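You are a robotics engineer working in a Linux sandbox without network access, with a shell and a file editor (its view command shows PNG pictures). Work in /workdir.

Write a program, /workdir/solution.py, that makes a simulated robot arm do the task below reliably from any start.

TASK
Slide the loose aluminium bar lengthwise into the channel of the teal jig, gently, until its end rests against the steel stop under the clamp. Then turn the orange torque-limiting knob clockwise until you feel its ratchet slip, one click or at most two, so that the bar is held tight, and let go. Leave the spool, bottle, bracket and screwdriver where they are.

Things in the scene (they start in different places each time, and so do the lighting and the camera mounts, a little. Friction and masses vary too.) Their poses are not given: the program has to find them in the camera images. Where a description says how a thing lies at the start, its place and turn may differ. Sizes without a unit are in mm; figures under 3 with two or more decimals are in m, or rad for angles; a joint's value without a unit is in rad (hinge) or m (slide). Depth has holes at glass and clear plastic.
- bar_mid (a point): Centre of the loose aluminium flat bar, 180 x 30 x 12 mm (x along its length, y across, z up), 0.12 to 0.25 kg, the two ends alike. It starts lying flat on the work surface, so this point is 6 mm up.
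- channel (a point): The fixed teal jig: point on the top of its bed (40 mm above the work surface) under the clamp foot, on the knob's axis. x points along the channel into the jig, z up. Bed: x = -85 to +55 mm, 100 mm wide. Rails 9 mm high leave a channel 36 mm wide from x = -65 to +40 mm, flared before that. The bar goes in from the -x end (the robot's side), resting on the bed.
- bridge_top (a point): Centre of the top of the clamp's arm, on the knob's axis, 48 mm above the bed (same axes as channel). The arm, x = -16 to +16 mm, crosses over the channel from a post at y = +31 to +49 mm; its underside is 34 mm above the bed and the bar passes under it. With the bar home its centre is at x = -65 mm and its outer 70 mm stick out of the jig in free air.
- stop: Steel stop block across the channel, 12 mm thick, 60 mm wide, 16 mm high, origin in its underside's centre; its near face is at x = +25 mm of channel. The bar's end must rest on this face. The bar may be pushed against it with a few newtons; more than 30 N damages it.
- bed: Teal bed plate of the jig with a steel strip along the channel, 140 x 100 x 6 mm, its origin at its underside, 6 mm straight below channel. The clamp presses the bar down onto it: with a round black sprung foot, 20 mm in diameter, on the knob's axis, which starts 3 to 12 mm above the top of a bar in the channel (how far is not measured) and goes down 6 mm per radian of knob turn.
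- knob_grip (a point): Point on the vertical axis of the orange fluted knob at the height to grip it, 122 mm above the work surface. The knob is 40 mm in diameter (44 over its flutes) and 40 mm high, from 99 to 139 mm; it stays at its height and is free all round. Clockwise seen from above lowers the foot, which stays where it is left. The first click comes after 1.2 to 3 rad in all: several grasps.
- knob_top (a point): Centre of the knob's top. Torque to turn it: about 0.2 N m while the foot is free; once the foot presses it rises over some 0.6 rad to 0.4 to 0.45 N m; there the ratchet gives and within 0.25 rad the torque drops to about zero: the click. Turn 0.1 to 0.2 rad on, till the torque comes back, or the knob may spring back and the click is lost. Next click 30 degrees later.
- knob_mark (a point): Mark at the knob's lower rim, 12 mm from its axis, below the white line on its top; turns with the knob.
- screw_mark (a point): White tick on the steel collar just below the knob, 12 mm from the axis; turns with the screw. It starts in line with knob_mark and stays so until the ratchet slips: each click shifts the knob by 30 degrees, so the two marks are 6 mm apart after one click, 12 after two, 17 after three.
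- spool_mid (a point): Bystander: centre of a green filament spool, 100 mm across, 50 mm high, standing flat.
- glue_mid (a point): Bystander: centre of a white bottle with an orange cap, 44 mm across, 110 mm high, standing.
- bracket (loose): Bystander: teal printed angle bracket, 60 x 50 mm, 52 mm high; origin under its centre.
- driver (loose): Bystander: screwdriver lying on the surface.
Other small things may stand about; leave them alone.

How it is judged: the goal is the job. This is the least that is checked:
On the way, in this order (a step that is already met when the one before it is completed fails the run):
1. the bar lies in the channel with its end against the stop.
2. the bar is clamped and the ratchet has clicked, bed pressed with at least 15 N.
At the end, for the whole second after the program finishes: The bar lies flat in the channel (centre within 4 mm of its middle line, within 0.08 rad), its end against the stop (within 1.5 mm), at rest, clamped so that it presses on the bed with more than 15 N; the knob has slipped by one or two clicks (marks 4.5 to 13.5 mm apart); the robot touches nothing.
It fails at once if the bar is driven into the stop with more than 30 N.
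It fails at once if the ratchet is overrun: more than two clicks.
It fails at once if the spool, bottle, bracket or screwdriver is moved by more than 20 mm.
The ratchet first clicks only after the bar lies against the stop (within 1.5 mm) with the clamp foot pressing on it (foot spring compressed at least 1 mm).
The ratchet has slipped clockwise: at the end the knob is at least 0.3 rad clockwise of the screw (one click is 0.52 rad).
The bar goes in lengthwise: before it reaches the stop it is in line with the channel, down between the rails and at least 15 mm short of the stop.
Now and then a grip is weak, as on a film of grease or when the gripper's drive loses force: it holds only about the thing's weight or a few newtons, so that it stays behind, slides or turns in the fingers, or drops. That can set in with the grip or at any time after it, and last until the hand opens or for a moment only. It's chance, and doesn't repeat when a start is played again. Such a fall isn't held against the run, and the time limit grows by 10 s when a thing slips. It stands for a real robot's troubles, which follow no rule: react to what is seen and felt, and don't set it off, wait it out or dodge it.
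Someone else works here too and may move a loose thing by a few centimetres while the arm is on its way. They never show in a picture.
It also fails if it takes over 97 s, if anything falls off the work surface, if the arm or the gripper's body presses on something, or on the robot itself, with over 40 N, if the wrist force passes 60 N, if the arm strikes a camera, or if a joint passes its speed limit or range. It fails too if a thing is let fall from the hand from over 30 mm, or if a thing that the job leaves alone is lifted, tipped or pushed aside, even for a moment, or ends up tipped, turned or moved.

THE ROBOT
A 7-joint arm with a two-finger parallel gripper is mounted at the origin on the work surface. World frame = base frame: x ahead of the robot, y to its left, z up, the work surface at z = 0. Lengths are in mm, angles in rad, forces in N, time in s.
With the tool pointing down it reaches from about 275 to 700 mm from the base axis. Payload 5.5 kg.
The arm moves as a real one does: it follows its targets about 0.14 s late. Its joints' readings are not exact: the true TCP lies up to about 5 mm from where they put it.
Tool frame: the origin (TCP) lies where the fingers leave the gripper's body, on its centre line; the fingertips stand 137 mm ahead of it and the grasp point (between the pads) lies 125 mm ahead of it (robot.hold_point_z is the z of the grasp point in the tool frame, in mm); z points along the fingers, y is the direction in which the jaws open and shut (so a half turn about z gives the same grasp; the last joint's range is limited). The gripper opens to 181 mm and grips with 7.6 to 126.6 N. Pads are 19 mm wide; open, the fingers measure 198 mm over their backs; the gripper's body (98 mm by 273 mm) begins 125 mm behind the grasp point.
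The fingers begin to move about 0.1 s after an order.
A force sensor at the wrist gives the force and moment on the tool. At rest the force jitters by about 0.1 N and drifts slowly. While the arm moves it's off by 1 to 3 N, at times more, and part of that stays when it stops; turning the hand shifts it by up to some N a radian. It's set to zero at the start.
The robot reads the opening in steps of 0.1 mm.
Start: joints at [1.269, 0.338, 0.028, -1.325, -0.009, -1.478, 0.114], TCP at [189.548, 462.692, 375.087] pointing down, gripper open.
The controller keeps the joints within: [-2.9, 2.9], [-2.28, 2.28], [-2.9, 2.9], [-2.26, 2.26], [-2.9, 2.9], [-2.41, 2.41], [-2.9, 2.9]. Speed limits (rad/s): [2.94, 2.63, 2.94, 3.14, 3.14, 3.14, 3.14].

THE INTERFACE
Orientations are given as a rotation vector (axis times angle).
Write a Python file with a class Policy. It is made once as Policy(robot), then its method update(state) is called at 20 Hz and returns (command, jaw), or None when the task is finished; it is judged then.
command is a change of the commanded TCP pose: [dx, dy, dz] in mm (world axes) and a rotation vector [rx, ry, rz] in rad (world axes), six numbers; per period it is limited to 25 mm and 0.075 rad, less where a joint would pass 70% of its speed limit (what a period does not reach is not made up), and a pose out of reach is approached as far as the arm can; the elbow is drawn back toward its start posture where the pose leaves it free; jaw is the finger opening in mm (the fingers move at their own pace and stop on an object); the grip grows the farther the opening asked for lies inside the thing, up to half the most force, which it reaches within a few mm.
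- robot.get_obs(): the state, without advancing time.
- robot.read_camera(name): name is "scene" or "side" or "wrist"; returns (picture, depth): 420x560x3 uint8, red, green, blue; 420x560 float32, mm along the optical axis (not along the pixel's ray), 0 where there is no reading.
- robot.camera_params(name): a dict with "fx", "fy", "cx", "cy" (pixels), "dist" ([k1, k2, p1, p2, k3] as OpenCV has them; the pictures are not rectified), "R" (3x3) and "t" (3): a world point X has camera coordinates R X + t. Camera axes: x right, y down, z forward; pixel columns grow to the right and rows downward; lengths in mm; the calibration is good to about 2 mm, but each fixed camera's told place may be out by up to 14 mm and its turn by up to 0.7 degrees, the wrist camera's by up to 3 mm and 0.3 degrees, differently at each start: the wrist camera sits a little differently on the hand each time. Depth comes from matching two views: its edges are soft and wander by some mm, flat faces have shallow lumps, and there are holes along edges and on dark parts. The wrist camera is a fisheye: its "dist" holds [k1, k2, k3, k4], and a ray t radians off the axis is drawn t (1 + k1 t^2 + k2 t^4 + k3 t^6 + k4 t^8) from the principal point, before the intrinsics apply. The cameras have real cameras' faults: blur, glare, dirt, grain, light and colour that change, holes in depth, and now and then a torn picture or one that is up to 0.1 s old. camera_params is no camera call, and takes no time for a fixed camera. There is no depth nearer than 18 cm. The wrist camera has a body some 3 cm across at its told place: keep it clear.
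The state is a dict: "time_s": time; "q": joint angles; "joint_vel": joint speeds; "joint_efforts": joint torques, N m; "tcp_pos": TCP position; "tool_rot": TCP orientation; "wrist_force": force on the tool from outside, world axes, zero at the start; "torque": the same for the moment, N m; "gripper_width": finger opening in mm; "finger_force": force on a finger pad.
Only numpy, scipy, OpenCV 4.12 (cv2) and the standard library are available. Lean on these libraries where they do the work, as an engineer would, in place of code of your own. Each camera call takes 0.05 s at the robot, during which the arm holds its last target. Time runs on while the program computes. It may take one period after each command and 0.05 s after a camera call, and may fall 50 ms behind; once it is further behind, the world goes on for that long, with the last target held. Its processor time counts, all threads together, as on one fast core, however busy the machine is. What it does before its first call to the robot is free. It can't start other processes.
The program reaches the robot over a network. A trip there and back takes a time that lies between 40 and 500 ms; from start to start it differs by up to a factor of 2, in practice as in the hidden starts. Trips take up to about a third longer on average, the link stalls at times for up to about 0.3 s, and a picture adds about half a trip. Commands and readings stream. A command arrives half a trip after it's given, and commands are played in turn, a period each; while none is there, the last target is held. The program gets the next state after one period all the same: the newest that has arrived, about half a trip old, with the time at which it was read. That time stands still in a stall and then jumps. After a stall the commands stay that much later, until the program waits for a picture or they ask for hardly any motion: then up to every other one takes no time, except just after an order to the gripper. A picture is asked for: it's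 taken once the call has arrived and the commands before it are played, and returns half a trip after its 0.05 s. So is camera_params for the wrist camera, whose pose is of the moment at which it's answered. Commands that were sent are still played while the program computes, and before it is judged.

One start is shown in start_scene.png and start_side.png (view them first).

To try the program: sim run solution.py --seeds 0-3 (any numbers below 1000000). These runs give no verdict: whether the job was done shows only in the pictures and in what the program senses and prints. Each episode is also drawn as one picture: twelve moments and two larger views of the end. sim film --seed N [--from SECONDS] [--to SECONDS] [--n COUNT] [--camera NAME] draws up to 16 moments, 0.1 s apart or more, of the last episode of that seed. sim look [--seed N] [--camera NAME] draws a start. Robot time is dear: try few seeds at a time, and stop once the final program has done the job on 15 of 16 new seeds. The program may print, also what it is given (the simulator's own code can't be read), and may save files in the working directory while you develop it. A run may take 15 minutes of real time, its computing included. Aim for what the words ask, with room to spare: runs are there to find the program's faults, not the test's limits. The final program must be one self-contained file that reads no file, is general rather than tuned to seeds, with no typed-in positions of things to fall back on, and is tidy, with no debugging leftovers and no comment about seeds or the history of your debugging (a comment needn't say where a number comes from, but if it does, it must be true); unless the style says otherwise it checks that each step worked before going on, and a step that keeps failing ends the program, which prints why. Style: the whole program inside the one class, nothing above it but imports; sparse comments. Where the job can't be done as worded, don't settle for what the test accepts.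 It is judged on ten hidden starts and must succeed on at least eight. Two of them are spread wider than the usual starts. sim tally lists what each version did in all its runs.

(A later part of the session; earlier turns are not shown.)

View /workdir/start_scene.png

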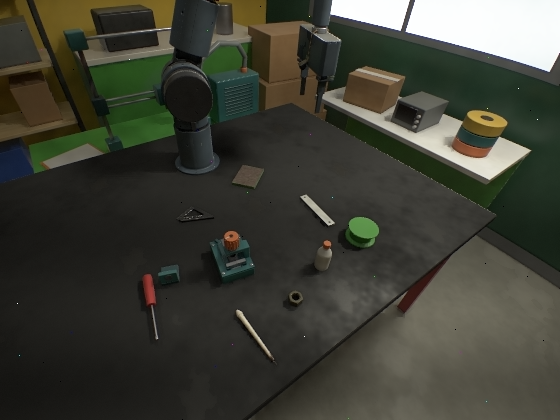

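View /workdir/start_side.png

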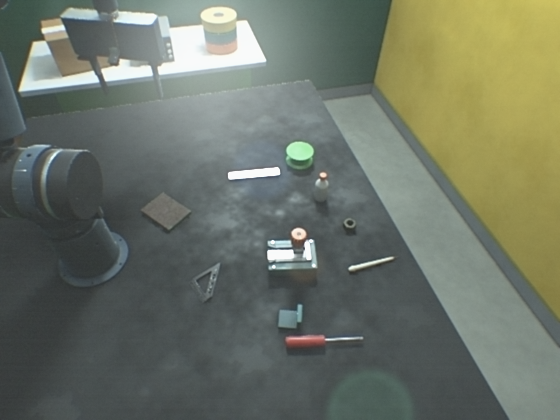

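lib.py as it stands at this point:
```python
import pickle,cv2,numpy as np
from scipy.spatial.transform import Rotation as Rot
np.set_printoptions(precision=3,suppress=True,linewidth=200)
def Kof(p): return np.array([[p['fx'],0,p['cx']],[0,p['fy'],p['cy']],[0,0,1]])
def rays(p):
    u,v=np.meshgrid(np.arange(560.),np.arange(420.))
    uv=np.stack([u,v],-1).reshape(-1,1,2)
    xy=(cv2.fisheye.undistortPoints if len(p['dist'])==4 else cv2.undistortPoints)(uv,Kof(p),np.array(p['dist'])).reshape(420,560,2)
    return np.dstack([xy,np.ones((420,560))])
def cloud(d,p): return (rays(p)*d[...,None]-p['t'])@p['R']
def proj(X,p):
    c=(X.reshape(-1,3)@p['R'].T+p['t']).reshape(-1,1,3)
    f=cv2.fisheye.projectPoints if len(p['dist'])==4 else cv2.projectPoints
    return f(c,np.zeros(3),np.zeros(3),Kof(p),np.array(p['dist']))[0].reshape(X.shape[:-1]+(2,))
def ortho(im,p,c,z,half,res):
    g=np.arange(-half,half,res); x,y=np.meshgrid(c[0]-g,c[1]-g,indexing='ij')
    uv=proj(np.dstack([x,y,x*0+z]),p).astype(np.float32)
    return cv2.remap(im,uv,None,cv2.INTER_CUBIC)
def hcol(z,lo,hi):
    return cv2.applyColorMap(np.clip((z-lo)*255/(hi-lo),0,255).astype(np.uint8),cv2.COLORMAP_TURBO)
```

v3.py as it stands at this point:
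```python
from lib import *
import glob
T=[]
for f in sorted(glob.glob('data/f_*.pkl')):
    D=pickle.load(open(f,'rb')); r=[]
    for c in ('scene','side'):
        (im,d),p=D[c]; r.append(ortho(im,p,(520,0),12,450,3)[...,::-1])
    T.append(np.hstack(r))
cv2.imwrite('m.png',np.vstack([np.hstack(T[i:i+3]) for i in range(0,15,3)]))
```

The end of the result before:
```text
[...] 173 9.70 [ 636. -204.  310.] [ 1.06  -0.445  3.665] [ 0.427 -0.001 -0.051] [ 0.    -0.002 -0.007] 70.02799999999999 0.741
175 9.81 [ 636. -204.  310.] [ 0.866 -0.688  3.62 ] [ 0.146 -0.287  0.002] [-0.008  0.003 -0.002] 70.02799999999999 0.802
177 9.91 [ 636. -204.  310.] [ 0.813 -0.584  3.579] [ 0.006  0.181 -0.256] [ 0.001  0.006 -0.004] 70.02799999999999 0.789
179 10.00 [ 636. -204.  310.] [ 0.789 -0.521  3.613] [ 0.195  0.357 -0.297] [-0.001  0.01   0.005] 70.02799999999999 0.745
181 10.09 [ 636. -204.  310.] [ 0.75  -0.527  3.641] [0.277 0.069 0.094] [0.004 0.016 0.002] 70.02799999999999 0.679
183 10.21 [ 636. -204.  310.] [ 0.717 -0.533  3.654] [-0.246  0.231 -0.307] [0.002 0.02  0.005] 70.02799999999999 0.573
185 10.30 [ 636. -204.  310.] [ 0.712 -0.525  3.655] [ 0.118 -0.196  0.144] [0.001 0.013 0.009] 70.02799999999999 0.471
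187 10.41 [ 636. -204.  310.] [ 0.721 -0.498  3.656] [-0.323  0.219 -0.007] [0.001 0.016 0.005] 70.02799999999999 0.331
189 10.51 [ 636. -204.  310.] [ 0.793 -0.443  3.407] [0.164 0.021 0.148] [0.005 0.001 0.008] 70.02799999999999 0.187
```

```bash
cd /workdir; cat > k.py <<'E'
from lib import *
from scipy.optimize import least_squares
log,sh=pickle.load(open('data/p1.pkl','rb'))
Q=np.array([l[0]['q'] for l in log]);P=np.array([l[0]['tcp_pos'] for l in log]);RR=Rot.from_rotvec([l[0]['tool_rot'] for l in log])
def fk(q,L,sg=(1,1,1,-1,1,-1,1)):
    R=Rot.identity(len(q));p=np.zeros((len(q),3))
    for i,(ax,s) in enumerate(zip('zyzyzyz',sg)):
        if i in(1,3,5): p=p+R.apply([L[4+i//2],L[7+i//2],L[i//2]])
        R=R*Rot.from_euler(ax,s*q[:,i:i+1])
    return p+R.apply([0,0,L[3]]),R
x0=np.array([300,400,400,200,0,0,0,0,0,0.])
r=least_squares(lambda L:np.r_[(fk(Q,L)[0]-P).ravel(),1e-3*(L-x0)],x0);print(r.x,np.std(r.fun))
print((fk(Q,r.x)[1].inv()*RR).as_rotvec()[::100])
for z in (140,180,200,260,310):
  for q2 in np.arange(-0.5,1.2,0.002):
    q=np.array([[0,q2,0,-2.26,0,q2+2.26-np.pi,0]]);p=fk(q,r.x)[0][0]
    if p[2]<z: print(z,p,np.hypot(*p[:2]));break
E
python3 k.py
```

```text
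[321.507 430.74  352.75  319.427  -0.     -0.      0.     99.8   -89.    -63.8  ] 0.00533736970508542
[[-0.     0.    -3.142]
 [ 0.     0.     3.142]
 [ 0.    -0.     3.142]
 [-0.     0.     3.142]
 [-0.    -0.     3.142]]
140 [312.679 -53.    139.749] 317.1386883725996
180 [291.839 -53.    179.705] 296.61248540776114
200 [278.701 -53.    199.682] 283.695294195584
260 [224.258 -53.    259.819] 230.4355381118114
310 [148.618 -53.    309.706] 157.78541325183733
```

```bash
cd /workdir; python3 - <<'E'
import sys; sys.path.insert(0,'/workdir')
from lib import *
log,sh=pickle.load(open('data/p1.pkl','rb'))
for (im,d),p,st in sh:
    R=Rot.from_rotvec(st['tool_rot']).as_matrix(); print(R.T@(-p['R'].T@p['t']-st['tcp_pos']))
im=sh[0][0][0]; print(im[225,160:180]); im=sh[3][0][0]; print(im[123,170:190])
D=pickle.load(open('data/p0.pkl','rb')); print(D['scene'][0][0][213,296:309])
cv2.imwrite('m.png',np.vstack([cv2.resize(sh[i][0][0][130:280,180:380,::-1],None,fx=4,fy=4,interpolation=cv2.INTER_CUBIC) for i in (5,6)]))
E
```

View /workdir/m.png

```text
[  81.451   -3.169 -108.154]
[  81.433   -3.17  -108.131]
[  81.435   -3.176 -108.126]
[  81.505   -3.186 -108.132]
[  81.431   -3.167 -108.126]
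[  81.433   -3.167 -108.13 ]
[  81.433   -3.167 -108.13 ]
[  81.433   -3.168 -108.128]
[[216 218 212]
 [213 215 211]
 [209 207 206]
 [242 242 242]
 [242 242 242]
 [  0   0   0]
 [  0   0   0]
 [  0   0   0]
 [  0   0   0]
 [  0   0   0]
 [  0   0   0]
 [  0   0   0]
 [  0   0   0]
 [242 242 242]
 [240 239 242]
 [155 150 181]
 [147 150 152]
 [153 151 155]
 [156 165 162]
 [176 178 170]]
[[172 167 166]
 [242 242 238]
 [242 242 242]
 [242 242 242]
 [241 242 242]
 [  0 240 242]
 [  0   0 238]
 [  0   0 240]
 [  0   0 242]
 [  0   0 242]
 [  0   0 242]
 [  0   0 242]
 [  0   0 242]
 [  0   0 239]
 [242 242 242]
 [242 242 242]
 [242 242 242]
 [242 242 242]
 [208 206 239]
 [118 116 150]]
[[255 253 255]
 [255 248 255]
 [255 242 255]
 [120  74 230]
 [ 29   0 171]
 [ 19   0 159]
 [ 15   4 125]
 [ 14   7  94]
 [  0   0  43]
 [  0   0  33]
 [255 255 255]
 [255 255 255]
 [217 223 230]]
```

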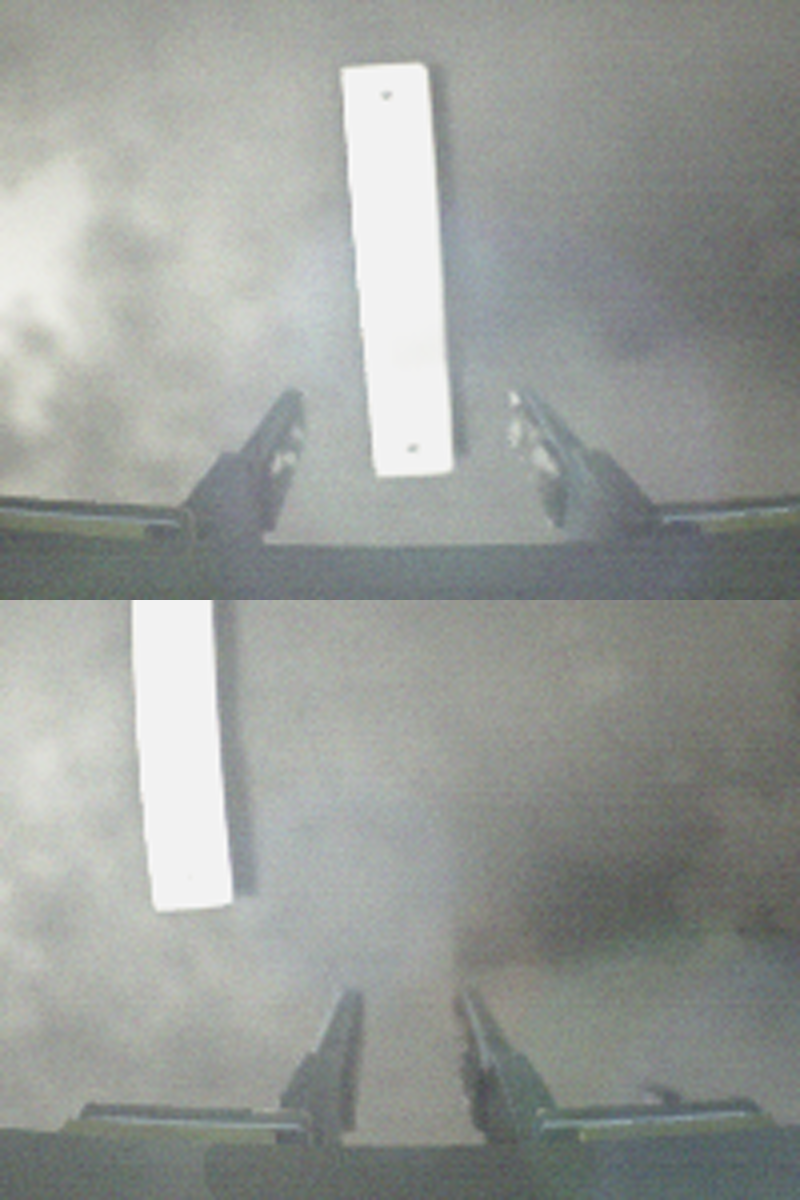

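```bash
cd /workdir; cat > solution.py <<'E'
from types import SimpleNamespace

import cv2
import numpy as np
from scipy.optimize import least_squares
from scipy.spatial.transform import Rotation


class Policy:
    """Slides the bar into the jig and clamps it. Units: mm, rad, N, s.

    A pose is [x, y, z, yaw]. The hand always points down, and its pose is that of the point
    between the fingertips. The bar's is the centre of its top, the jig's that of "channel".
    """

    PERIOD = 0.05
    FINGER = 137.0
    INNER_REACH = 295.0
    BAR_LENGTH, BAR_WIDTH, BAR_HEIGHT = 180.0, 30.0, 12.0
    BED_HEIGHT, KNOB_TOP = 40.0, 139.0
    MOUTH_X, STOP_X = -85.0, 25.0
    GRIP_BACK = 43.0
    BAR_JAW, KNOB_JAW = 48.0, 66.0
    TRAVEL_Z = 160.0

    def __init__(self, robot):
        self.robot = robot
        self.steps = self.job()
        self.state = self.target = self.mount = self.jig = None
        self.jaw = self.BAR_JAW
        self.rays = {}

    def update(self, state):
        self.state = state
        try:
            return next(self.steps, None)
        except RuntimeError as error:
            self.say(f"giving up: {error}")
            return None

    def say(self, text):
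        print(f"{self.state['time_s']:5.1f} s  {text}")

    # ---------------------------------------------------------------- the job

    def job(self):
        self.target = self.hand()
        self.mount = self.find_mount()
        self.jig, bar = self.survey()
        yield from self.measure_jig()
        yield from self.load(bar)
        yield from self.clamp()
        self.say("done")

    def survey(self):
        for _ in range(3):
            views = [self.photo(name) for name in ("scene", "side")]
            centre = np.array([520.0, 0.0])
            fit, jig = max((self.search_jig(v, centre, 450, 5.0, 0.0, 1.2) for v in views),
                           key=lambda found: found[0])
            score, bar = max((self.search_bar(v, centre, 480, self.BAR_HEIGHT) for v in views),
                             key=lambda found: found[0])
            self.say(f"survey: jig {jig.round(2)} ({fit:.2f}), bar {bar.round(2)} ({score:.2f})")
            if fit > 0.25 and score > 0.15:
                return jig, bar
        raise RuntimeError("the fixed cameras do not show the jig and the bar")

    def measure_jig(self):
        for x in (-115, -105, -125):
            yield from self.move(self.at_height(self.compose(self.jig, [x, 0, 0, 0]), self.TRAVEL_Z),
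                                 speed=320)
            view = yield from self.look()
            _, rough = self.search_jig(view, self.jig[:2], 160, 2.5, self.jig[3], 0.2)
            jig = self.fit_jig(view, rough)
            if jig is not None:
                self.jig = jig
                self.say(f"jig at {jig.round(2)}")
                return
        raise RuntimeError("the wrist camera cannot make out the jig")

    def load(self, bar):
        for _ in range(4):
            bar = yield from self.pick(bar)
            held = yield from self.carry(bar)
            if held is not None:
                yield from self.slide_in(held)
                yield from self.seat(held)
                return
        raise RuntimeError("the bar keeps slipping")

    def grip_pose(self, bar, depth):
        yaw = self.jig[3] + self.wrap(bar[3] - self.jig[3], np.pi)
        return self.compose([*bar[:3], yaw], [-self.GRIP_BACK, 0, -depth, 0])

    def pick(self, bar):
        yield from self.move(self.at_height(self.grip_pose(bar, 0), self.TRAVEL_Z), speed=280)
        for _ in range(6):
            view = yield from self.look()
            _, rough = self.search_bar(view, bar[:2], 200, self.BAR_HEIGHT)
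            rough[2] = self.level(view, rough, 0.0, 120) + self.BAR_HEIGHT
            seen = self.fit_bar(view, rough)
            if seen is None:
                continue
            bar = seen
            self.say(f"bar at {bar.round(2)}")
            above = self.grip_pose(bar, -12)
            miss = self.relative(self.hand(), above)
            if np.abs(miss[:3]).max() < 5 and abs(miss[3]) < 0.05:
                break
            if miss[2] < -50:
                yield from self.move(self.at_height(above, self.target[2]))
            yield from self.move(above)
        else:
            raise RuntimeError("the bar cannot be made out")
        # Beside the jig the gripper's body is level with the knob's top: grip less deeply.
        knob = self.relative(above, self.jig)
        depth = 6.5 if abs(knob[0]) < 80 and abs(knob[1]) < 168 else 8.5
        yield from self.move(self.grip_pose(bar, depth), speed=25)
        yield from self.settle()
        self.tare = self.wrench()
        yield from self.grip(self.BAR_WIDTH - 8)
        self.say(f"gripped {self.state['gripper_width']:.1f} {self.state['finger_force']:.1f}")
        self.nominal = self.relative(self.hand(), bar)
        self.nominal[3] = 0
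        return bar

    def carry(self, bar):
        held = self.nominal
        gate = self.hand_for(held, self.MOUTH_X - 15, 16)
        while np.hypot(*gate[:2]) < self.INNER_REACH:
            gate = self.compose(gate, [5, 0, 0, 0])
        yield from self.move(self.at_height(self.target, gate[2]), speed=80)
        view = yield from self.look()
        seen = self.fit_bar(view, self.compose(self.hand(), held))
        self.say(f"held {held.round(3)} seen {self.relative(self.hand(), seen).round(3)}")
        start = self.relative(gate, self.target)
        via = self.compose(gate, [min(start[0], 0), start[1], 0, 0])
        yield from self.move(gate, speed=140, via=via)
        view = yield from self.look()
        seen = self.fit_bar(view, self.compose(self.hand(), held))
        held = self.relative(self.hand(), seen)
        jig = self.fit_jig(view, self.jig)
        if jig is not None:
            self.jig = jig
        self.say(f"held {held.round(3)} jig {self.jig.round(3)}")
        return held

    def hand_for(self, held, front, lift):
        """The hand pose that puts the bar's front end at x = front, lift above the bed."""
        bar = self.compose(self.jig, [front - self.BAR_LENGTH / 2, 0, self.BAR_HEIGHT + lift, 0])
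        return self.compose(bar, self.relative(held, np.zeros(4)))

    def slide_in(self, held):
        yield from self.move(self.hand_for(held, -45, 4), speed=60,
                             via=self.hand_for(held, -70, 16))
        yield from self.settle()
        free = self.wrench()
        floor = self.hand_for(held, -45, -4)[2]
        while (self.wrench() - free)[2] < 0.8:
            if self.target[2] < floor:
                raise RuntimeError("the bar does not meet the bed")
            yield self.command(self.target - [0, 0, 2.0 * self.PERIOD, 0])
        yield from self.settle()
        self.say(f"landed {self.relative(self.hand_for(held, -45, 0), self.hand()).round(2)}")
        for front in np.arange(-45, self.STOP_X - 9, 18 * self.PERIOD):
            push = self.wrench() - free
            rise = np.clip(0.25 * (push[2] - 1.5), -1.0, 3.0) * self.PERIOD
            yield self.command(self.at_height(self.hand_for(held, front, 0), self.target[2] + rise))
        yield from self.settle()

    def seat(self, held):
        view = yield from self.look()
        yield from self.grip(self.state["gripper_width"] - 0.3)
        self.say(f"light {self.state['gripper_width']:.1f} {self.state['finger_force']:.1f}")
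        yield from self.settle()
        free = self.wrench()
        home = self.hand_for(held, self.STOP_X, 0)
        while (self.wrench() - free)[0] > -4:
            left = self.relative(self.target, home)[0]
            if left < -6:
                raise RuntimeError("no stop")
            yield self.command(self.compose(self.target, [(5 if left > 3 else 2) * self.PERIOD, 0, 0, 0]))
        yield from self.settle()
        self.say(f"stop {self.relative(home, self.hand()).round(2)} {(self.wrench() - free).round(2)}")
        yield from self.grip(self.BAR_JAW)
        yield from self.move(self.at_height(self.target, 90))
        view = yield from self.look()
        yield from self.move(self.at_height(self.target, self.TRAVEL_Z))

    def clamp(self):
        self.jaw = self.KNOB_JAW
        start_yaw = np.arctan2(self.jig[1], self.jig[0]) + 2.0
        hubs = []
        for yaw in (self.jig[3], start_yaw):
            yield from self.move([*self.jig[:2], self.TRAVEL_Z, yaw])
            view = yield from self.look()
            hubs.append((self.find_hub(view), yaw))
        # The camera's place on the hand is a little off: its error turns with the hand.
        rows = [np.hstack([np.eye(2), self.spin(yaw)[:2, :2]]) for _, yaw in hubs]
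        axis = np.linalg.solve(np.vstack(rows), np.hstack([hub for hub, _ in hubs]))
        self.say(f"axis {axis.round(2)}")
        z = self.jig[2] - self.BED_HEIGHT + 110
        yield from self.move([*axis[:2], z, start_yaw], speed=60)
        yield from self.settle()
        free = self.wrench()
        yield from self.grip(30)
        yield from self.look()
        peak, click = 0.0, None
        while self.target[3] > start_yaw - 4.2:
            load = self.wrench() - free
            if np.abs(load[:3]).max() > 45:
                break
            turn = self.hand()[3]
            peak = max(peak, load[5])
            if click is None and peak > 0.33 and load[5] < 0.1:
                click = turn
                self.say(f"click at {start_yaw - turn:.2f}")
            if click is not None and self.target[3] < click - 0.7:
                break
            give = np.clip(0.15 * load[:3], -5, 5)
            yield self.command(self.compose(self.target, np.r_[give, -0.4] * self.PERIOD))
        yield from self.look()
        yield from self.grip(self.KNOB_JAW)
        yield from self.move(self.at_height(self.target, self.TRAVEL_Z))
        yield from self.look()

    # ---------------------------------------------------------------- motion

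    def hand(self):
        axes = Rotation.from_rotvec(self.state["tool_rot"]).as_matrix()
        yaw = np.arctan2(axes[1, 0], axes[0, 0])
        if self.target is not None:
            yaw = self.target[3] + self.wrap(yaw - self.target[3])
        return np.r_[self.state["tcp_pos"] + self.FINGER * axes[:, 2], yaw]

    def wrench(self):
        """Force and moment on the hand: x along the pads, y across the jaws, z up."""
        axes = self.spin(self.hand()[3])
        return np.r_[self.state["wrist_force"] @ axes, self.state["torque"] @ axes]

    def command(self, pose):
        step = pose - self.target
        self.target = np.array(pose, float)
        return np.r_[step[:3], 0.0, 0.0, step[3]], self.jaw

    def hold(self, seconds):
        for _ in range(round(seconds / self.PERIOD)):
            yield self.command(self.target)

    def move(self, goal, speed=160.0, via=None):
        start, goal = self.target, np.array(goal, float)
        via = (start + goal) / 2 if via is None else np.r_[via[:3], (start[3] + goal[3]) / 2]
        length = np.linalg.norm((via - start)[:3]) + np.linalg.norm((goal - via)[:3])
        seconds = max(1.5 * length / speed, 1.5 * abs(goal[3] - start[3]) / 1.3,
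                      np.sqrt(length / 130))
        count = int(seconds / self.PERIOD) + 1
        for u in np.arange(1, count + 1) / count:
            u = u * u * (3 - 2 * u)
            yield self.command((1 - u) ** 2 * start + 2 * u * (1 - u) * via + u * u * goal)

    def settle(self):
        """Waits until the commands on their way are played and the state shows the result."""
        yield from self.hold(0.3)
        self.robot.camera_params("wrist")
        self.state = self.robot.get_obs()

    def grip(self, opening):
        travel = abs(self.state["gripper_width"] - opening)
        self.jaw = opening
        yield from self.hold(travel / 80)
        yield from self.settle()

    def look(self):
        yield from self.hold(0.35)
        return self.photo("wrist")

    # ---------------------------------------------------------------- geometry

    @staticmethod
    def wrap(angle, period=2 * np.pi):
        return (angle + period / 2) % period - period / 2

    @staticmethod
    def spin(yaw):
        c, s = np.cos(yaw), np.sin(yaw)
        return np.array([[c, -s, 0], [s, c, 0], [0, 0, 1]])

    @staticmethod
    def at_height(pose, z):
        return np.array([pose[0], pose[1], z, pose[3]])

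    def compose(self, frame, pose):
        return np.r_[self.to_world(frame, np.asarray(pose[:3], float)), frame[3] + pose[3]]

    def relative(self, frame, pose):
        return np.r_[self.to_local(frame, pose[:3]), pose[3] - frame[3]]

    def to_world(self, frame, points):
        return points @ self.spin(frame[3]).T + frame[:3]

    def to_local(self, frame, points):
        return (points - frame[:3]) @ self.spin(frame[3])

    # ---------------------------------------------------------------- cameras

    def find_mount(self):
        lens = self.robot.camera_params("wrist")
        state = self.robot.get_obs()
        tool = Rotation.from_rotvec(state["tool_rot"]).as_matrix()
        return dict(lens, R=lens["R"] @ tool, t=lens["t"] + lens["R"] @ state["tcp_pos"])

    def photo(self, name):
        picture, depth = self.robot.read_camera(name)
        self.state = self.robot.get_obs()
        return self.develop(name, picture, depth)

    def develop(self, name, picture, depth):
        if name == "wrist":
            lens, model = self.mount, cv2.fisheye
            turn = lens["R"] @ Rotation.from_rotvec(self.state["tool_rot"]).as_matrix().T
            shift = lens["t"] - turn @ self.state["tcp_pos"]
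        else:
            lens, model = self.robot.camera_params(name), cv2
            turn, shift = lens["R"], lens["t"]
        matrix = np.array([[lens["fx"], 0, lens["cx"]], [0, lens["fy"], lens["cy"]], [0, 0, 1]])
        dist = np.asarray(lens["dist"], float)
        if name not in self.rays:
            pixels = np.indices(depth.shape, float)[::-1].reshape(2, -1).T.copy()
            flat = model.undistortPoints(pixels[:, None], matrix, dist)[:, 0]
            self.rays[name] = np.c_[flat, np.ones(len(flat))]
        valid = depth.ravel() > 0
        cloud = (self.rays[name][valid] * depth.ravel()[valid, None] - shift) @ turn
        cloud = cloud[(np.abs(cloud[:, 2] - 65) < 110) & (np.hypot(*cloud[:, :2].T) > 200)]
        if name != "wrist":
            table = cloud[(np.abs(cloud[:, :2] - [500, 0]) < 350).all(1)][::7]
            cloud[:, 2] -= np.c_[cloud[:, :2], np.ones(len(cloud))] @ self.plane(table)

        # The brightest glare burns to black or blue inside a white rim.
        white = (picture[..., 2] > 225).astype(np.uint8)
        ringed = cv2.morphologyEx(white, cv2.MORPH_CLOSE, np.ones((25, 25), np.uint8)) > 0
        colour = picture.astype(np.float32)
        colour[ringed & (picture[..., 0] < 25)] = 245

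        def sample(image, points):
            local = (points.reshape(-1, 1, 3) @ turn.T + shift)
            pixels = model.projectPoints(local, np.zeros(3), np.zeros(3), matrix, dist)[0]
            pixels = pixels.reshape(-1, points.shape[-2], 2).astype(np.float32)
            values = cv2.remap(image, pixels, None, cv2.INTER_LINEAR, borderMode=cv2.BORDER_REPLICATE)
            return values.reshape(points.shape[:-1])

        return SimpleNamespace(cloud=cloud, sample=sample, grey=colour.mean(2),
                               red=colour[..., 0].copy(), teal=colour @ np.float32([-1.5, 1, 1]))

    @staticmethod
    def plane(points):
        """Coefficients of z = a x + b y + c through the bulk of the points."""
        rows = np.c_[points[:, :2], np.ones(len(points))]
        fit = np.array([0, 0, np.median(points[:, 2])])
        for band in (20, 8, 4):
            near = np.abs(rows @ fit - points[:, 2]) < band
            fit = np.linalg.lstsq(rows[near], points[near, 2], rcond=None)[0]
        return fit

    def table_height(self, view, place):
        points = view.cloud[::3] - [*place[:2], 0]
        points = points[(np.hypot(*points[:, :2].T) < 180) & (np.abs(points[:, 2]) < 10)]
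        return self.plane(points)[2] if len(points) > 200 else 0.0

    def level(self, view, place, z, radius):
        return self.table_height(view, place)

    @staticmethod
    def grid(centre, half, cell, z):
        """Points of a level square; rows run along y, columns along x."""
        x, y = np.meshgrid(*(np.arange(-half, half + cell / 2, cell) + c for c in centre))
        return np.dstack([x, y, np.full_like(x, z)])

    def search_jig(self, view, centre, half, cell, yaw, spread):
        """Matches the jig's outline and knob against a height map. Returns score and pose."""
        places = self.grid(centre, half, cell, self.BED_HEIGHT)
        cells = np.round((view.cloud[:, :2] - places[0, 0, :2]) / cell).astype(int)
        inside = ((cells >= 0) & (cells < len(places))).all(1)
        height = np.full(places.shape[:2], -99.0)
        np.maximum.at(height, tuple(cells[inside, ::-1].T), view.cloud[inside, 2])
        raised = np.float32(height > 25) - np.float32((height > -99) & (height < 15))
        patch = self.grid([0, 0], 125, cell, 0.0)
        disc = np.float32(np.hypot(patch[..., 0], patch[..., 1]) < 21)
        knob = cv2.filter2D(np.float32(np.abs(height - 133) < 16), -1, disc / disc.sum())
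        best = (-np.inf, None)
        for angle in np.linspace(yaw - spread, yaw + spread, 41):
            local = patch @ self.spin(angle)
            out = np.maximum(np.abs(local[..., 0] + 15) - 70, np.abs(local[..., 1]) - 50)
            kernel = np.float32(np.clip(-out / cell, -1, 1) * (np.abs(out) < 20))
            score = 0.7 * cv2.filter2D(raised, -1, kernel / np.abs(kernel).sum()) + 0.3 * knob
            _, top, _, (column, row) = cv2.minMaxLoc(score)
            if top > best[0]:
                best = (top, np.r_[places[row, column], angle])
        return best

    def search_bar(self, view, centre, half, z):
        """Finds the bright strip of the bar's size. Returns its contrast and pose."""
        cell = 3.0
        places = self.grid(centre, half, cell, z)
        image = np.log(view.sample(view.grey, places) + 12)
        middle = (len(image) - 1) / 2
        best = (-np.inf, None)
        for angle in np.arange(-np.pi / 2, np.pi / 2, 0.065):
            warp = cv2.getRotationMatrix2D((middle, middle), np.degrees(angle), 1)
            turned = cv2.warpAffine(image, warp, image.shape, borderMode=cv2.BORDER_REPLICATE)
            lane, cap = cv2.blur(turned, (19, 3)), cv2.blur(turned, (3, 7))
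            strip = (np.minimum(np.roll(lane, 3, 0), np.roll(lane, -3, 0))
                     - np.maximum(np.roll(lane, 7, 0), np.roll(lane, -7, 0)))
            parts = [np.roll(strip, k, 1) for k in (-19, 0, 19)]
            parts += [np.roll(cap, 27 * k, 1) - np.roll(cap, 33 * k, 1) for k in (-1, 1)]
            score = 0.1 * sum(np.minimum(p, 0.8) for p in parts) + 0.5 * np.minimum.reduce(parts)
            _, top, _, spot = cv2.minMaxLoc(score[35:-35, 35:-35])
            if top > best[0]:
                offset = np.r_[(np.array(spot) + 35 - middle) * cell, z, 0]
                best = (top, self.compose([*centre, 0, angle], offset))
        return best

    def fit_outline(self, view, image, pose, spots, normals, reach):
        """Moves pose so that the spots lie on falling edges. Also returns which of them do."""
        along = np.cross([0, 0, 1], normals)
        lever = np.cross(spots, normals)[:, 2]
        rows = np.c_[normals[:, :2], lever / 100, np.ones(len(spots))]
        for span in (reach, 3.0):
            steps = np.arange(-span - 1, span + 1.1, 0.25)
            points = (spots[:, None, None] + steps[:, None] * normals[:, None, None]
                      + np.arange(-4, 5, 2)[:, None, None] * along[:, None, None])
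            profile = view.sample(image, self.to_world(pose, points)).mean(1)
            fall = cv2.GaussianBlur(profile[:, :-8] - profile[:, 8:], (0, 0), 2, sigmaY=0.01)
            found, strength = steps[4:-4][fall.argmax(1)], fall.max(1)
            clear = (strength > 0.25 * np.median(strength)) & (np.abs(found) < span)
            fit = least_squares(lambda p: np.r_[(rows @ p - found)[clear], 0.1 * p[:3], 0.3 * p[3]],
                                np.zeros(4), loss="cauchy", f_scale=0.7).x
            pose = self.compose(pose, [fit[0], fit[1], 0, fit[2] / 100])
        self.grow = fit[3]
        return pose, clear & (np.abs(rows @ fit - found) < 1.2)

    @staticmethod
    def rectangle(x0, x1, half_width):
        """Spots along a rectangle's sides, with their outward normals."""
        xs = np.arange(x0 + 7, x1 - 5, 6.0)
        ys = np.linspace(7 - half_width, half_width - 7, max(5, int(half_width / 3)))
        rows = [[x, s * half_width, 0, 0, s, 0] for s in (-1, 1) for x in xs]
        rows += [[x, y, 0, s, 0, 0] for x, s in ((x0, -1), (x1, 1)) for y in ys]
        return np.hsplit(np.array(rows), 2)

    def fit_jig(self, view, pose):
        local = self.to_local(pose, view.cloud)
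        bed = ((np.abs(local[:, 0] + 15) < 62) & (np.abs(local[:, 2]) < 8)
               & ((np.abs(local[:, 1]) < 12) | (np.abs(np.abs(local[:, 1]) - 40) < 5)))
        if bed.sum() < 60:
            return None
        pose = self.at_height(pose, np.median(view.cloud[bed, 2]))
        spots, normals = self.rectangle(self.MOUTH_X, 55, 50)
        shown = (spots[:, 1] < 49) | (np.abs(spots[:, 0] - 5) > 32)
        shown &= (normals[:, 0] == 0) | (np.abs(spots[:, 1]) > 20)
        spots, normals = spots[shown], normals[shown]
        pose, good = self.fit_outline(view, view.teal, pose, spots, normals, 6.0)
        sides = [good[normals @ n > 0.5].mean() for n in ([0, 1, 0], [0, -1, 0], [-1, 0, 0], [1, 0, 0])]
        self.say(f"   jigfit {np.round(sides, 2)} {self.grow:.2f} table {self.table_height(view, pose):.2f}")
        return pose if min(sides[0], sides[1], max(sides[2:])) > 0.4 else None

    def fit_bar(self, view, pose):
        spots, normals = self.rectangle(-self.BAR_LENGTH / 2, self.BAR_LENGTH / 2, self.BAR_WIDTH / 2)
        pose, good = self.fit_outline(view, view.grey, pose, spots, normals, 7.0)
        sides = [good[normals @ n > 0.5].mean() for n in ([0, 1, 0], [0, -1, 0], [-1, 0, 0], [1, 0, 0])]
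        local = self.to_local(pose, view.cloud)
        top = local[(np.abs(local[:, 0]) < 85) & (np.abs(local[:, 1]) < 8)]
        line = np.polyfit(top[:, 0], top[:, 2], 1) if len(top) > 20 else [0, 0]
        self.say(f"   barfit {np.round(sides, 2)} {self.grow:.2f} n {len(top)} {np.round(line, 3)}")
        return pose if min(sides[0], sides[1], max(sides[2:])) > 0.4 else None

    def find_hub(self, view):
        """Centre of the dark hub in the knob's top."""
        top = self.jig[2] - self.BED_HEIGHT + self.KNOB_TOP
        places = self.grid(self.jig[:2], 25, 0.25, top)
        red = view.sample(view.red, places)
        radius = np.linalg.norm(self.grid([0, 0], 12, 0.25, 0.0), axis=2)
        ring = np.float32((radius > 5) & (radius < 12))
        match = cv2.matchTemplate(red, ring + (radius >= 12), cv2.TM_CCOEFF_NORMED,
                                  mask=np.float32(radius < 12))
        _, score, _, (column, row) = cv2.minMaxLoc(match)
        self.say(f"   hub {score:.2f} {places[row + 48, column + 48, :2].round(2)}")
        return places[row + 48, column + 48, :2]
E
cat > dev_tail.py <<'E'

import pickle, time, traceback
Base = Policy
class Policy(Base):
    def __init__(s, robot):
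        super().__init__(robot); s.log=[]; s.shots=[]; s.said=[]
    def say(s,t):
        s.said.append((s.state['time_s'],t)); super().say(t)
    def develop(s,name,pic,depth):
        s.shots.append((name,pic,depth,s.state,s.mount if name=='wrist' else s.robot.camera_params(name),s.jig))
        return super().develop(name,pic,depth)
    def update(s,st):
        try: o=super().update(st)
        except Exception: traceback.print_exc(); print(traceback.format_exc()); o=None
        s.log.append((s.state,s.target.copy(),s.jaw,s.hand(),s.wrench()))
        if o is None:
            n='data/r_%d.pkl'%(time.time_ns()//10**6%10**9); pickle.dump((s.log,s.shots,s.said),open(n,'wb')); print(n)
        return o
E
cat > off.py <<'E'
from lib import *
import glob,time,importlib,solution
class Rb:
    def camera_params(s,n): return s.p
def mk():
    r=Rb(); P=solution.Policy(r); P.state={'time_s':0}; return P
def view(P,sh):
    name,pic,d,st,lens,jig=sh; P.state=st; P.robot.p=lens; P.jig=jig
    if name=='wrist': P.mount=lens
    return P.develop(name,pic,d)
E
cat > t1.py <<'E'
from off import *
for f in sorted(glob.glob('data/f_*.pkl')):
    D=pickle.load(open(f,'rb')); P=mk()
    for c in ('scene','side'):
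        (im,d),p=D[c]; t=time.process_time(); v=view(P,(c,im,d,D['st'],p,None)); t1=time.process_time()
        a=P.search_jig(v,np.array([520.,0]),450,5.,0,1.2);t2=time.process_time(); b=P.search_bar(v,np.array([520.,0]),480,12.)
        print(c[:4],'%.2f'%a[0],a[1],'%.2f'%b[0],b[1],np.diff([t,t1,t2,time.process_time()]))
log,sh=pickle.load(open('data/p1.pkl','rb'))
P=mk()
for i,((im,d),p,st) in enumerate(sh):
    R=Rot.from_rotvec(st['tool_rot']).as_matrix(); m=dict(p,R=p['R']@R,t=p['t']+p['R']@st['tcp_pos'])
    v=view(P,('wrist',im,d,st,m,np.array([635,-205,40,-.28])))
    if i<4:
        a=P.search_jig(v,P.jig[:2],160,2.5,-.25,.2); print(a,P.fit_jig(v,a[1]),P.find_hub(v))
    else:
        a=P.search_bar(v,[500,100],200,12.); print(a,P.fit_bar(v,a[1]))
E
python3 t1.py
```

```text
scen 0.77 [ 640.  -210.    40.    -0.3] 0.11 [456.379 118.12   12.      0.314] [2.117 0.54  1.525]
side 0.78 [ 635.  -210.    40.    -0.3] 0.70 [499.866 115.605  12.      0.249] [0.117 0.627 0.365]
scen 0.60 [ 560. -110.   40.    0.] 0.61 [453.187  62.137  12.     -0.271] [0.113 0.615 0.359]
side 0.76 [ 565. -110.   40.    0.] 0.74 [451.566  58.837  12.     -0.336] [0.154 0.612 0.205]
scen 0.66 [530.   -65.    40.     0.24] 0.61 [505.499  68.715  12.     -0.141] [0.111 0.635 0.238]
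side 0.69 [520.   -70.    40.     0.24] 0.55 [503.815  56.834  12.     -0.141] [0.132 0.58  0.211]
scen 0.66 [ 615.   -125.     40.     -0.24] 0.58 [442.146 291.858  12.     -0.011] [0.102 0.641 0.492]
side 0.74 [ 635.   -130.     40.     -0.24] 0.28 [458.975 294.126  12.      0.054] [0.106 0.603 0.7  ]
scen 0.67 [595.   -25.    40.    -0.24] 0.72 [534.947 272.855  12.     -0.011] [0.208 0.682 0.3  ]
side 0.71 [595.   -30.    40.    -0.24] 0.66 [540.817 260.79   12.     -0.011] [0.141 0.668 0.321]
scen 0.68 [ 635.   -165.     40.     -0.12] 0.76 [523.769  36.053  12.     -0.531] [0.135 0.668 0.284]
side 0.75 [ 630.   -160.     40.     -0.12] 0.34 [520.564  48.37   12.     -0.531] [0.158 0.655 0.536]
scen 0.67 [ 625.   -145.     40.     -0.06] 0.78 [501.575 164.407  12.      0.184] [0.125 0.631 0.298]
side 0.69 [ 630.   -140.     40.     -0.12] 0.83 [512.273 172.503  12.      0.184] [0.179 0.654 0.322]
scen 0.65 [560.   -25.    40.    -0.18] 0.69 [483.269 150.213  12.     -0.076] [0.13  0.612 0.266]
side 0.72 [555.   -25.    40.    -0.18] 0.51 [485.589 147.38   12.     -0.011] [0.14  0.698 0.348]
scen 0.61 [ 540.   -100.     40.      0.12] 0.64 [499.757  61.662  12.     -0.271] [0.12  0.568 0.283]
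side 0.74 [ 520.   -110.     40.      0.12] 0.53 [469.728  54.431  12.     -0.271] [0.115 0.584 0.623]
scen 0.65 [560.   -45.    40.     0.12] 0.46 [482.197 240.023  12.      0.509] [0.141 0.636 0.448]
side 0.73 [550.   -40.    40.     0.06] 0.50 [481.04  235.941  12.      0.509] [0.656 0.652 0.82 ]
scen 0.74 [ 605.   -190.     40.     -0.24] 0.62 [454.749  69.709  12.     -0.011] [0.136 0.577 0.199]
side 0.78 [ 595.   -185.     40.     -0.24] 0.69 [448.846  78.773  12.     -0.011] [0.097 0.578 0.205]
scen 0.76 [ 645.  -210.    40.    -0.3] 0.68 [465.331 138.551  12.     -0.596] [0.114 0.681 0.307]
side 0.78 [ 650.  -205.    40.    -0.3] 0.45 [474.632 157.616  12.     -0.596] [0.143 0.61  0.337]
scen 0.61 [535.    -5.    40.    -0.18] 0.60 [549.412 202.625  12.     -0.336] [0.119 0.707 0.3  ]
side 0.72 [515.     0.    40.    -0.18] 0.73 [518.388 222.985  12.     -0.336] [0.176 0.665 0.209]
scen 0.72 [ 610.   -180.     40.     -0.12] 0.54 [485.718 261.524  12.     -0.206] [0.114 0.621 0.227]
side 0.80 [ 600.   -185.     40.     -0.18] 0.36 [478.047 263.837  12.     -0.271] [0.146 0.699 0.297]
scen 0.67 [565.   -70.    40.     0.18] 0.59 [614.106 246.676  12.      0.574] [0.147 0.688 0.313]
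side 0.67 [565.   -75.    40.     0.18] 0.74 [615.437 222.526  12.      0.574] [0.174 0.634 0.289]
  5.1 s     jigfit [1. 1. 1. 1.] 0.26 table 1.63
  5.1 s     hub 0.92 [ 636. -209.]
(0.7793978452682495, array([ 635. , -210. ,   40. ,   -0.3])) [ 634.818 -208.314   42.211   -0.292] [ 636. -209.]
  6.5 s     jigfit [1. 1. 1. 1.] 0.21 table -0.61
  6.5 s     hub 0.96 [ 637.75 -209.5 ]
(0.5740582346916199, array([ 637.5 , -210.  ,   40.  ,   -0.29])) [ 636.96  -208.79    40.119   -0.29 ] [ 637.75 -209.5 ]
  8.4 s     jigfit [0.64 1.   0.5  1.  ] 0.29 table 1.44
  8.4 s     hub 0.94 [ 638. -209.]
(0.6600286364555359, array([ 640.  , -210.  ,   40.  ,   -0.33])) [ 638.123 -208.737   41.932   -0.286] [ 638. -209.]
 11.1 s     jigfit [0.45 0.5  0.9  0.8 ] 0.70 table 1.56
 11.1 s     hub 0.94 [ 638.75 -211.75]
(0.6610054969787598, array([ 640.  , -210.  ,   40.  ,   -0.27])) [ 637.905 -210.704   42.262   -0.292] [ 638.75 -211.75]
 13.9 s     barfit [0.82 0.93 0.6  0.4 ] 1.83 n 282 [-0.006  1.177]
(0.47997403144836426, array([501.031, 114.193,  12.   ,   0.249])) [502.01  112.622  12.      0.264]
 15.4 s     barfit [1.  1.  0.4 1. ] 1.28 n 889 [-0.006  0.255]
(0.26239365339279175, array([503.939, 114.933,  12.   ,   0.249])) [502.558 111.905  12.      0.263]
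 16.8 s     barfit [1.  1.  0.8 0. ] 1.82 n 536 [-0.005  1.86 ]
(0.2657633423805237, array([503.939, 114.933,  12.   ,   0.249])) [502.012 112.429  12.      0.259]
 26.1 s     barfit [1. 1. 0. 1.] 1.80 n 307 [-0.     1.327]
(0.2686746120452881, array([503.939, 114.933,  12.   ,   0.249])) [503.799 113.606  12.      0.262]
```

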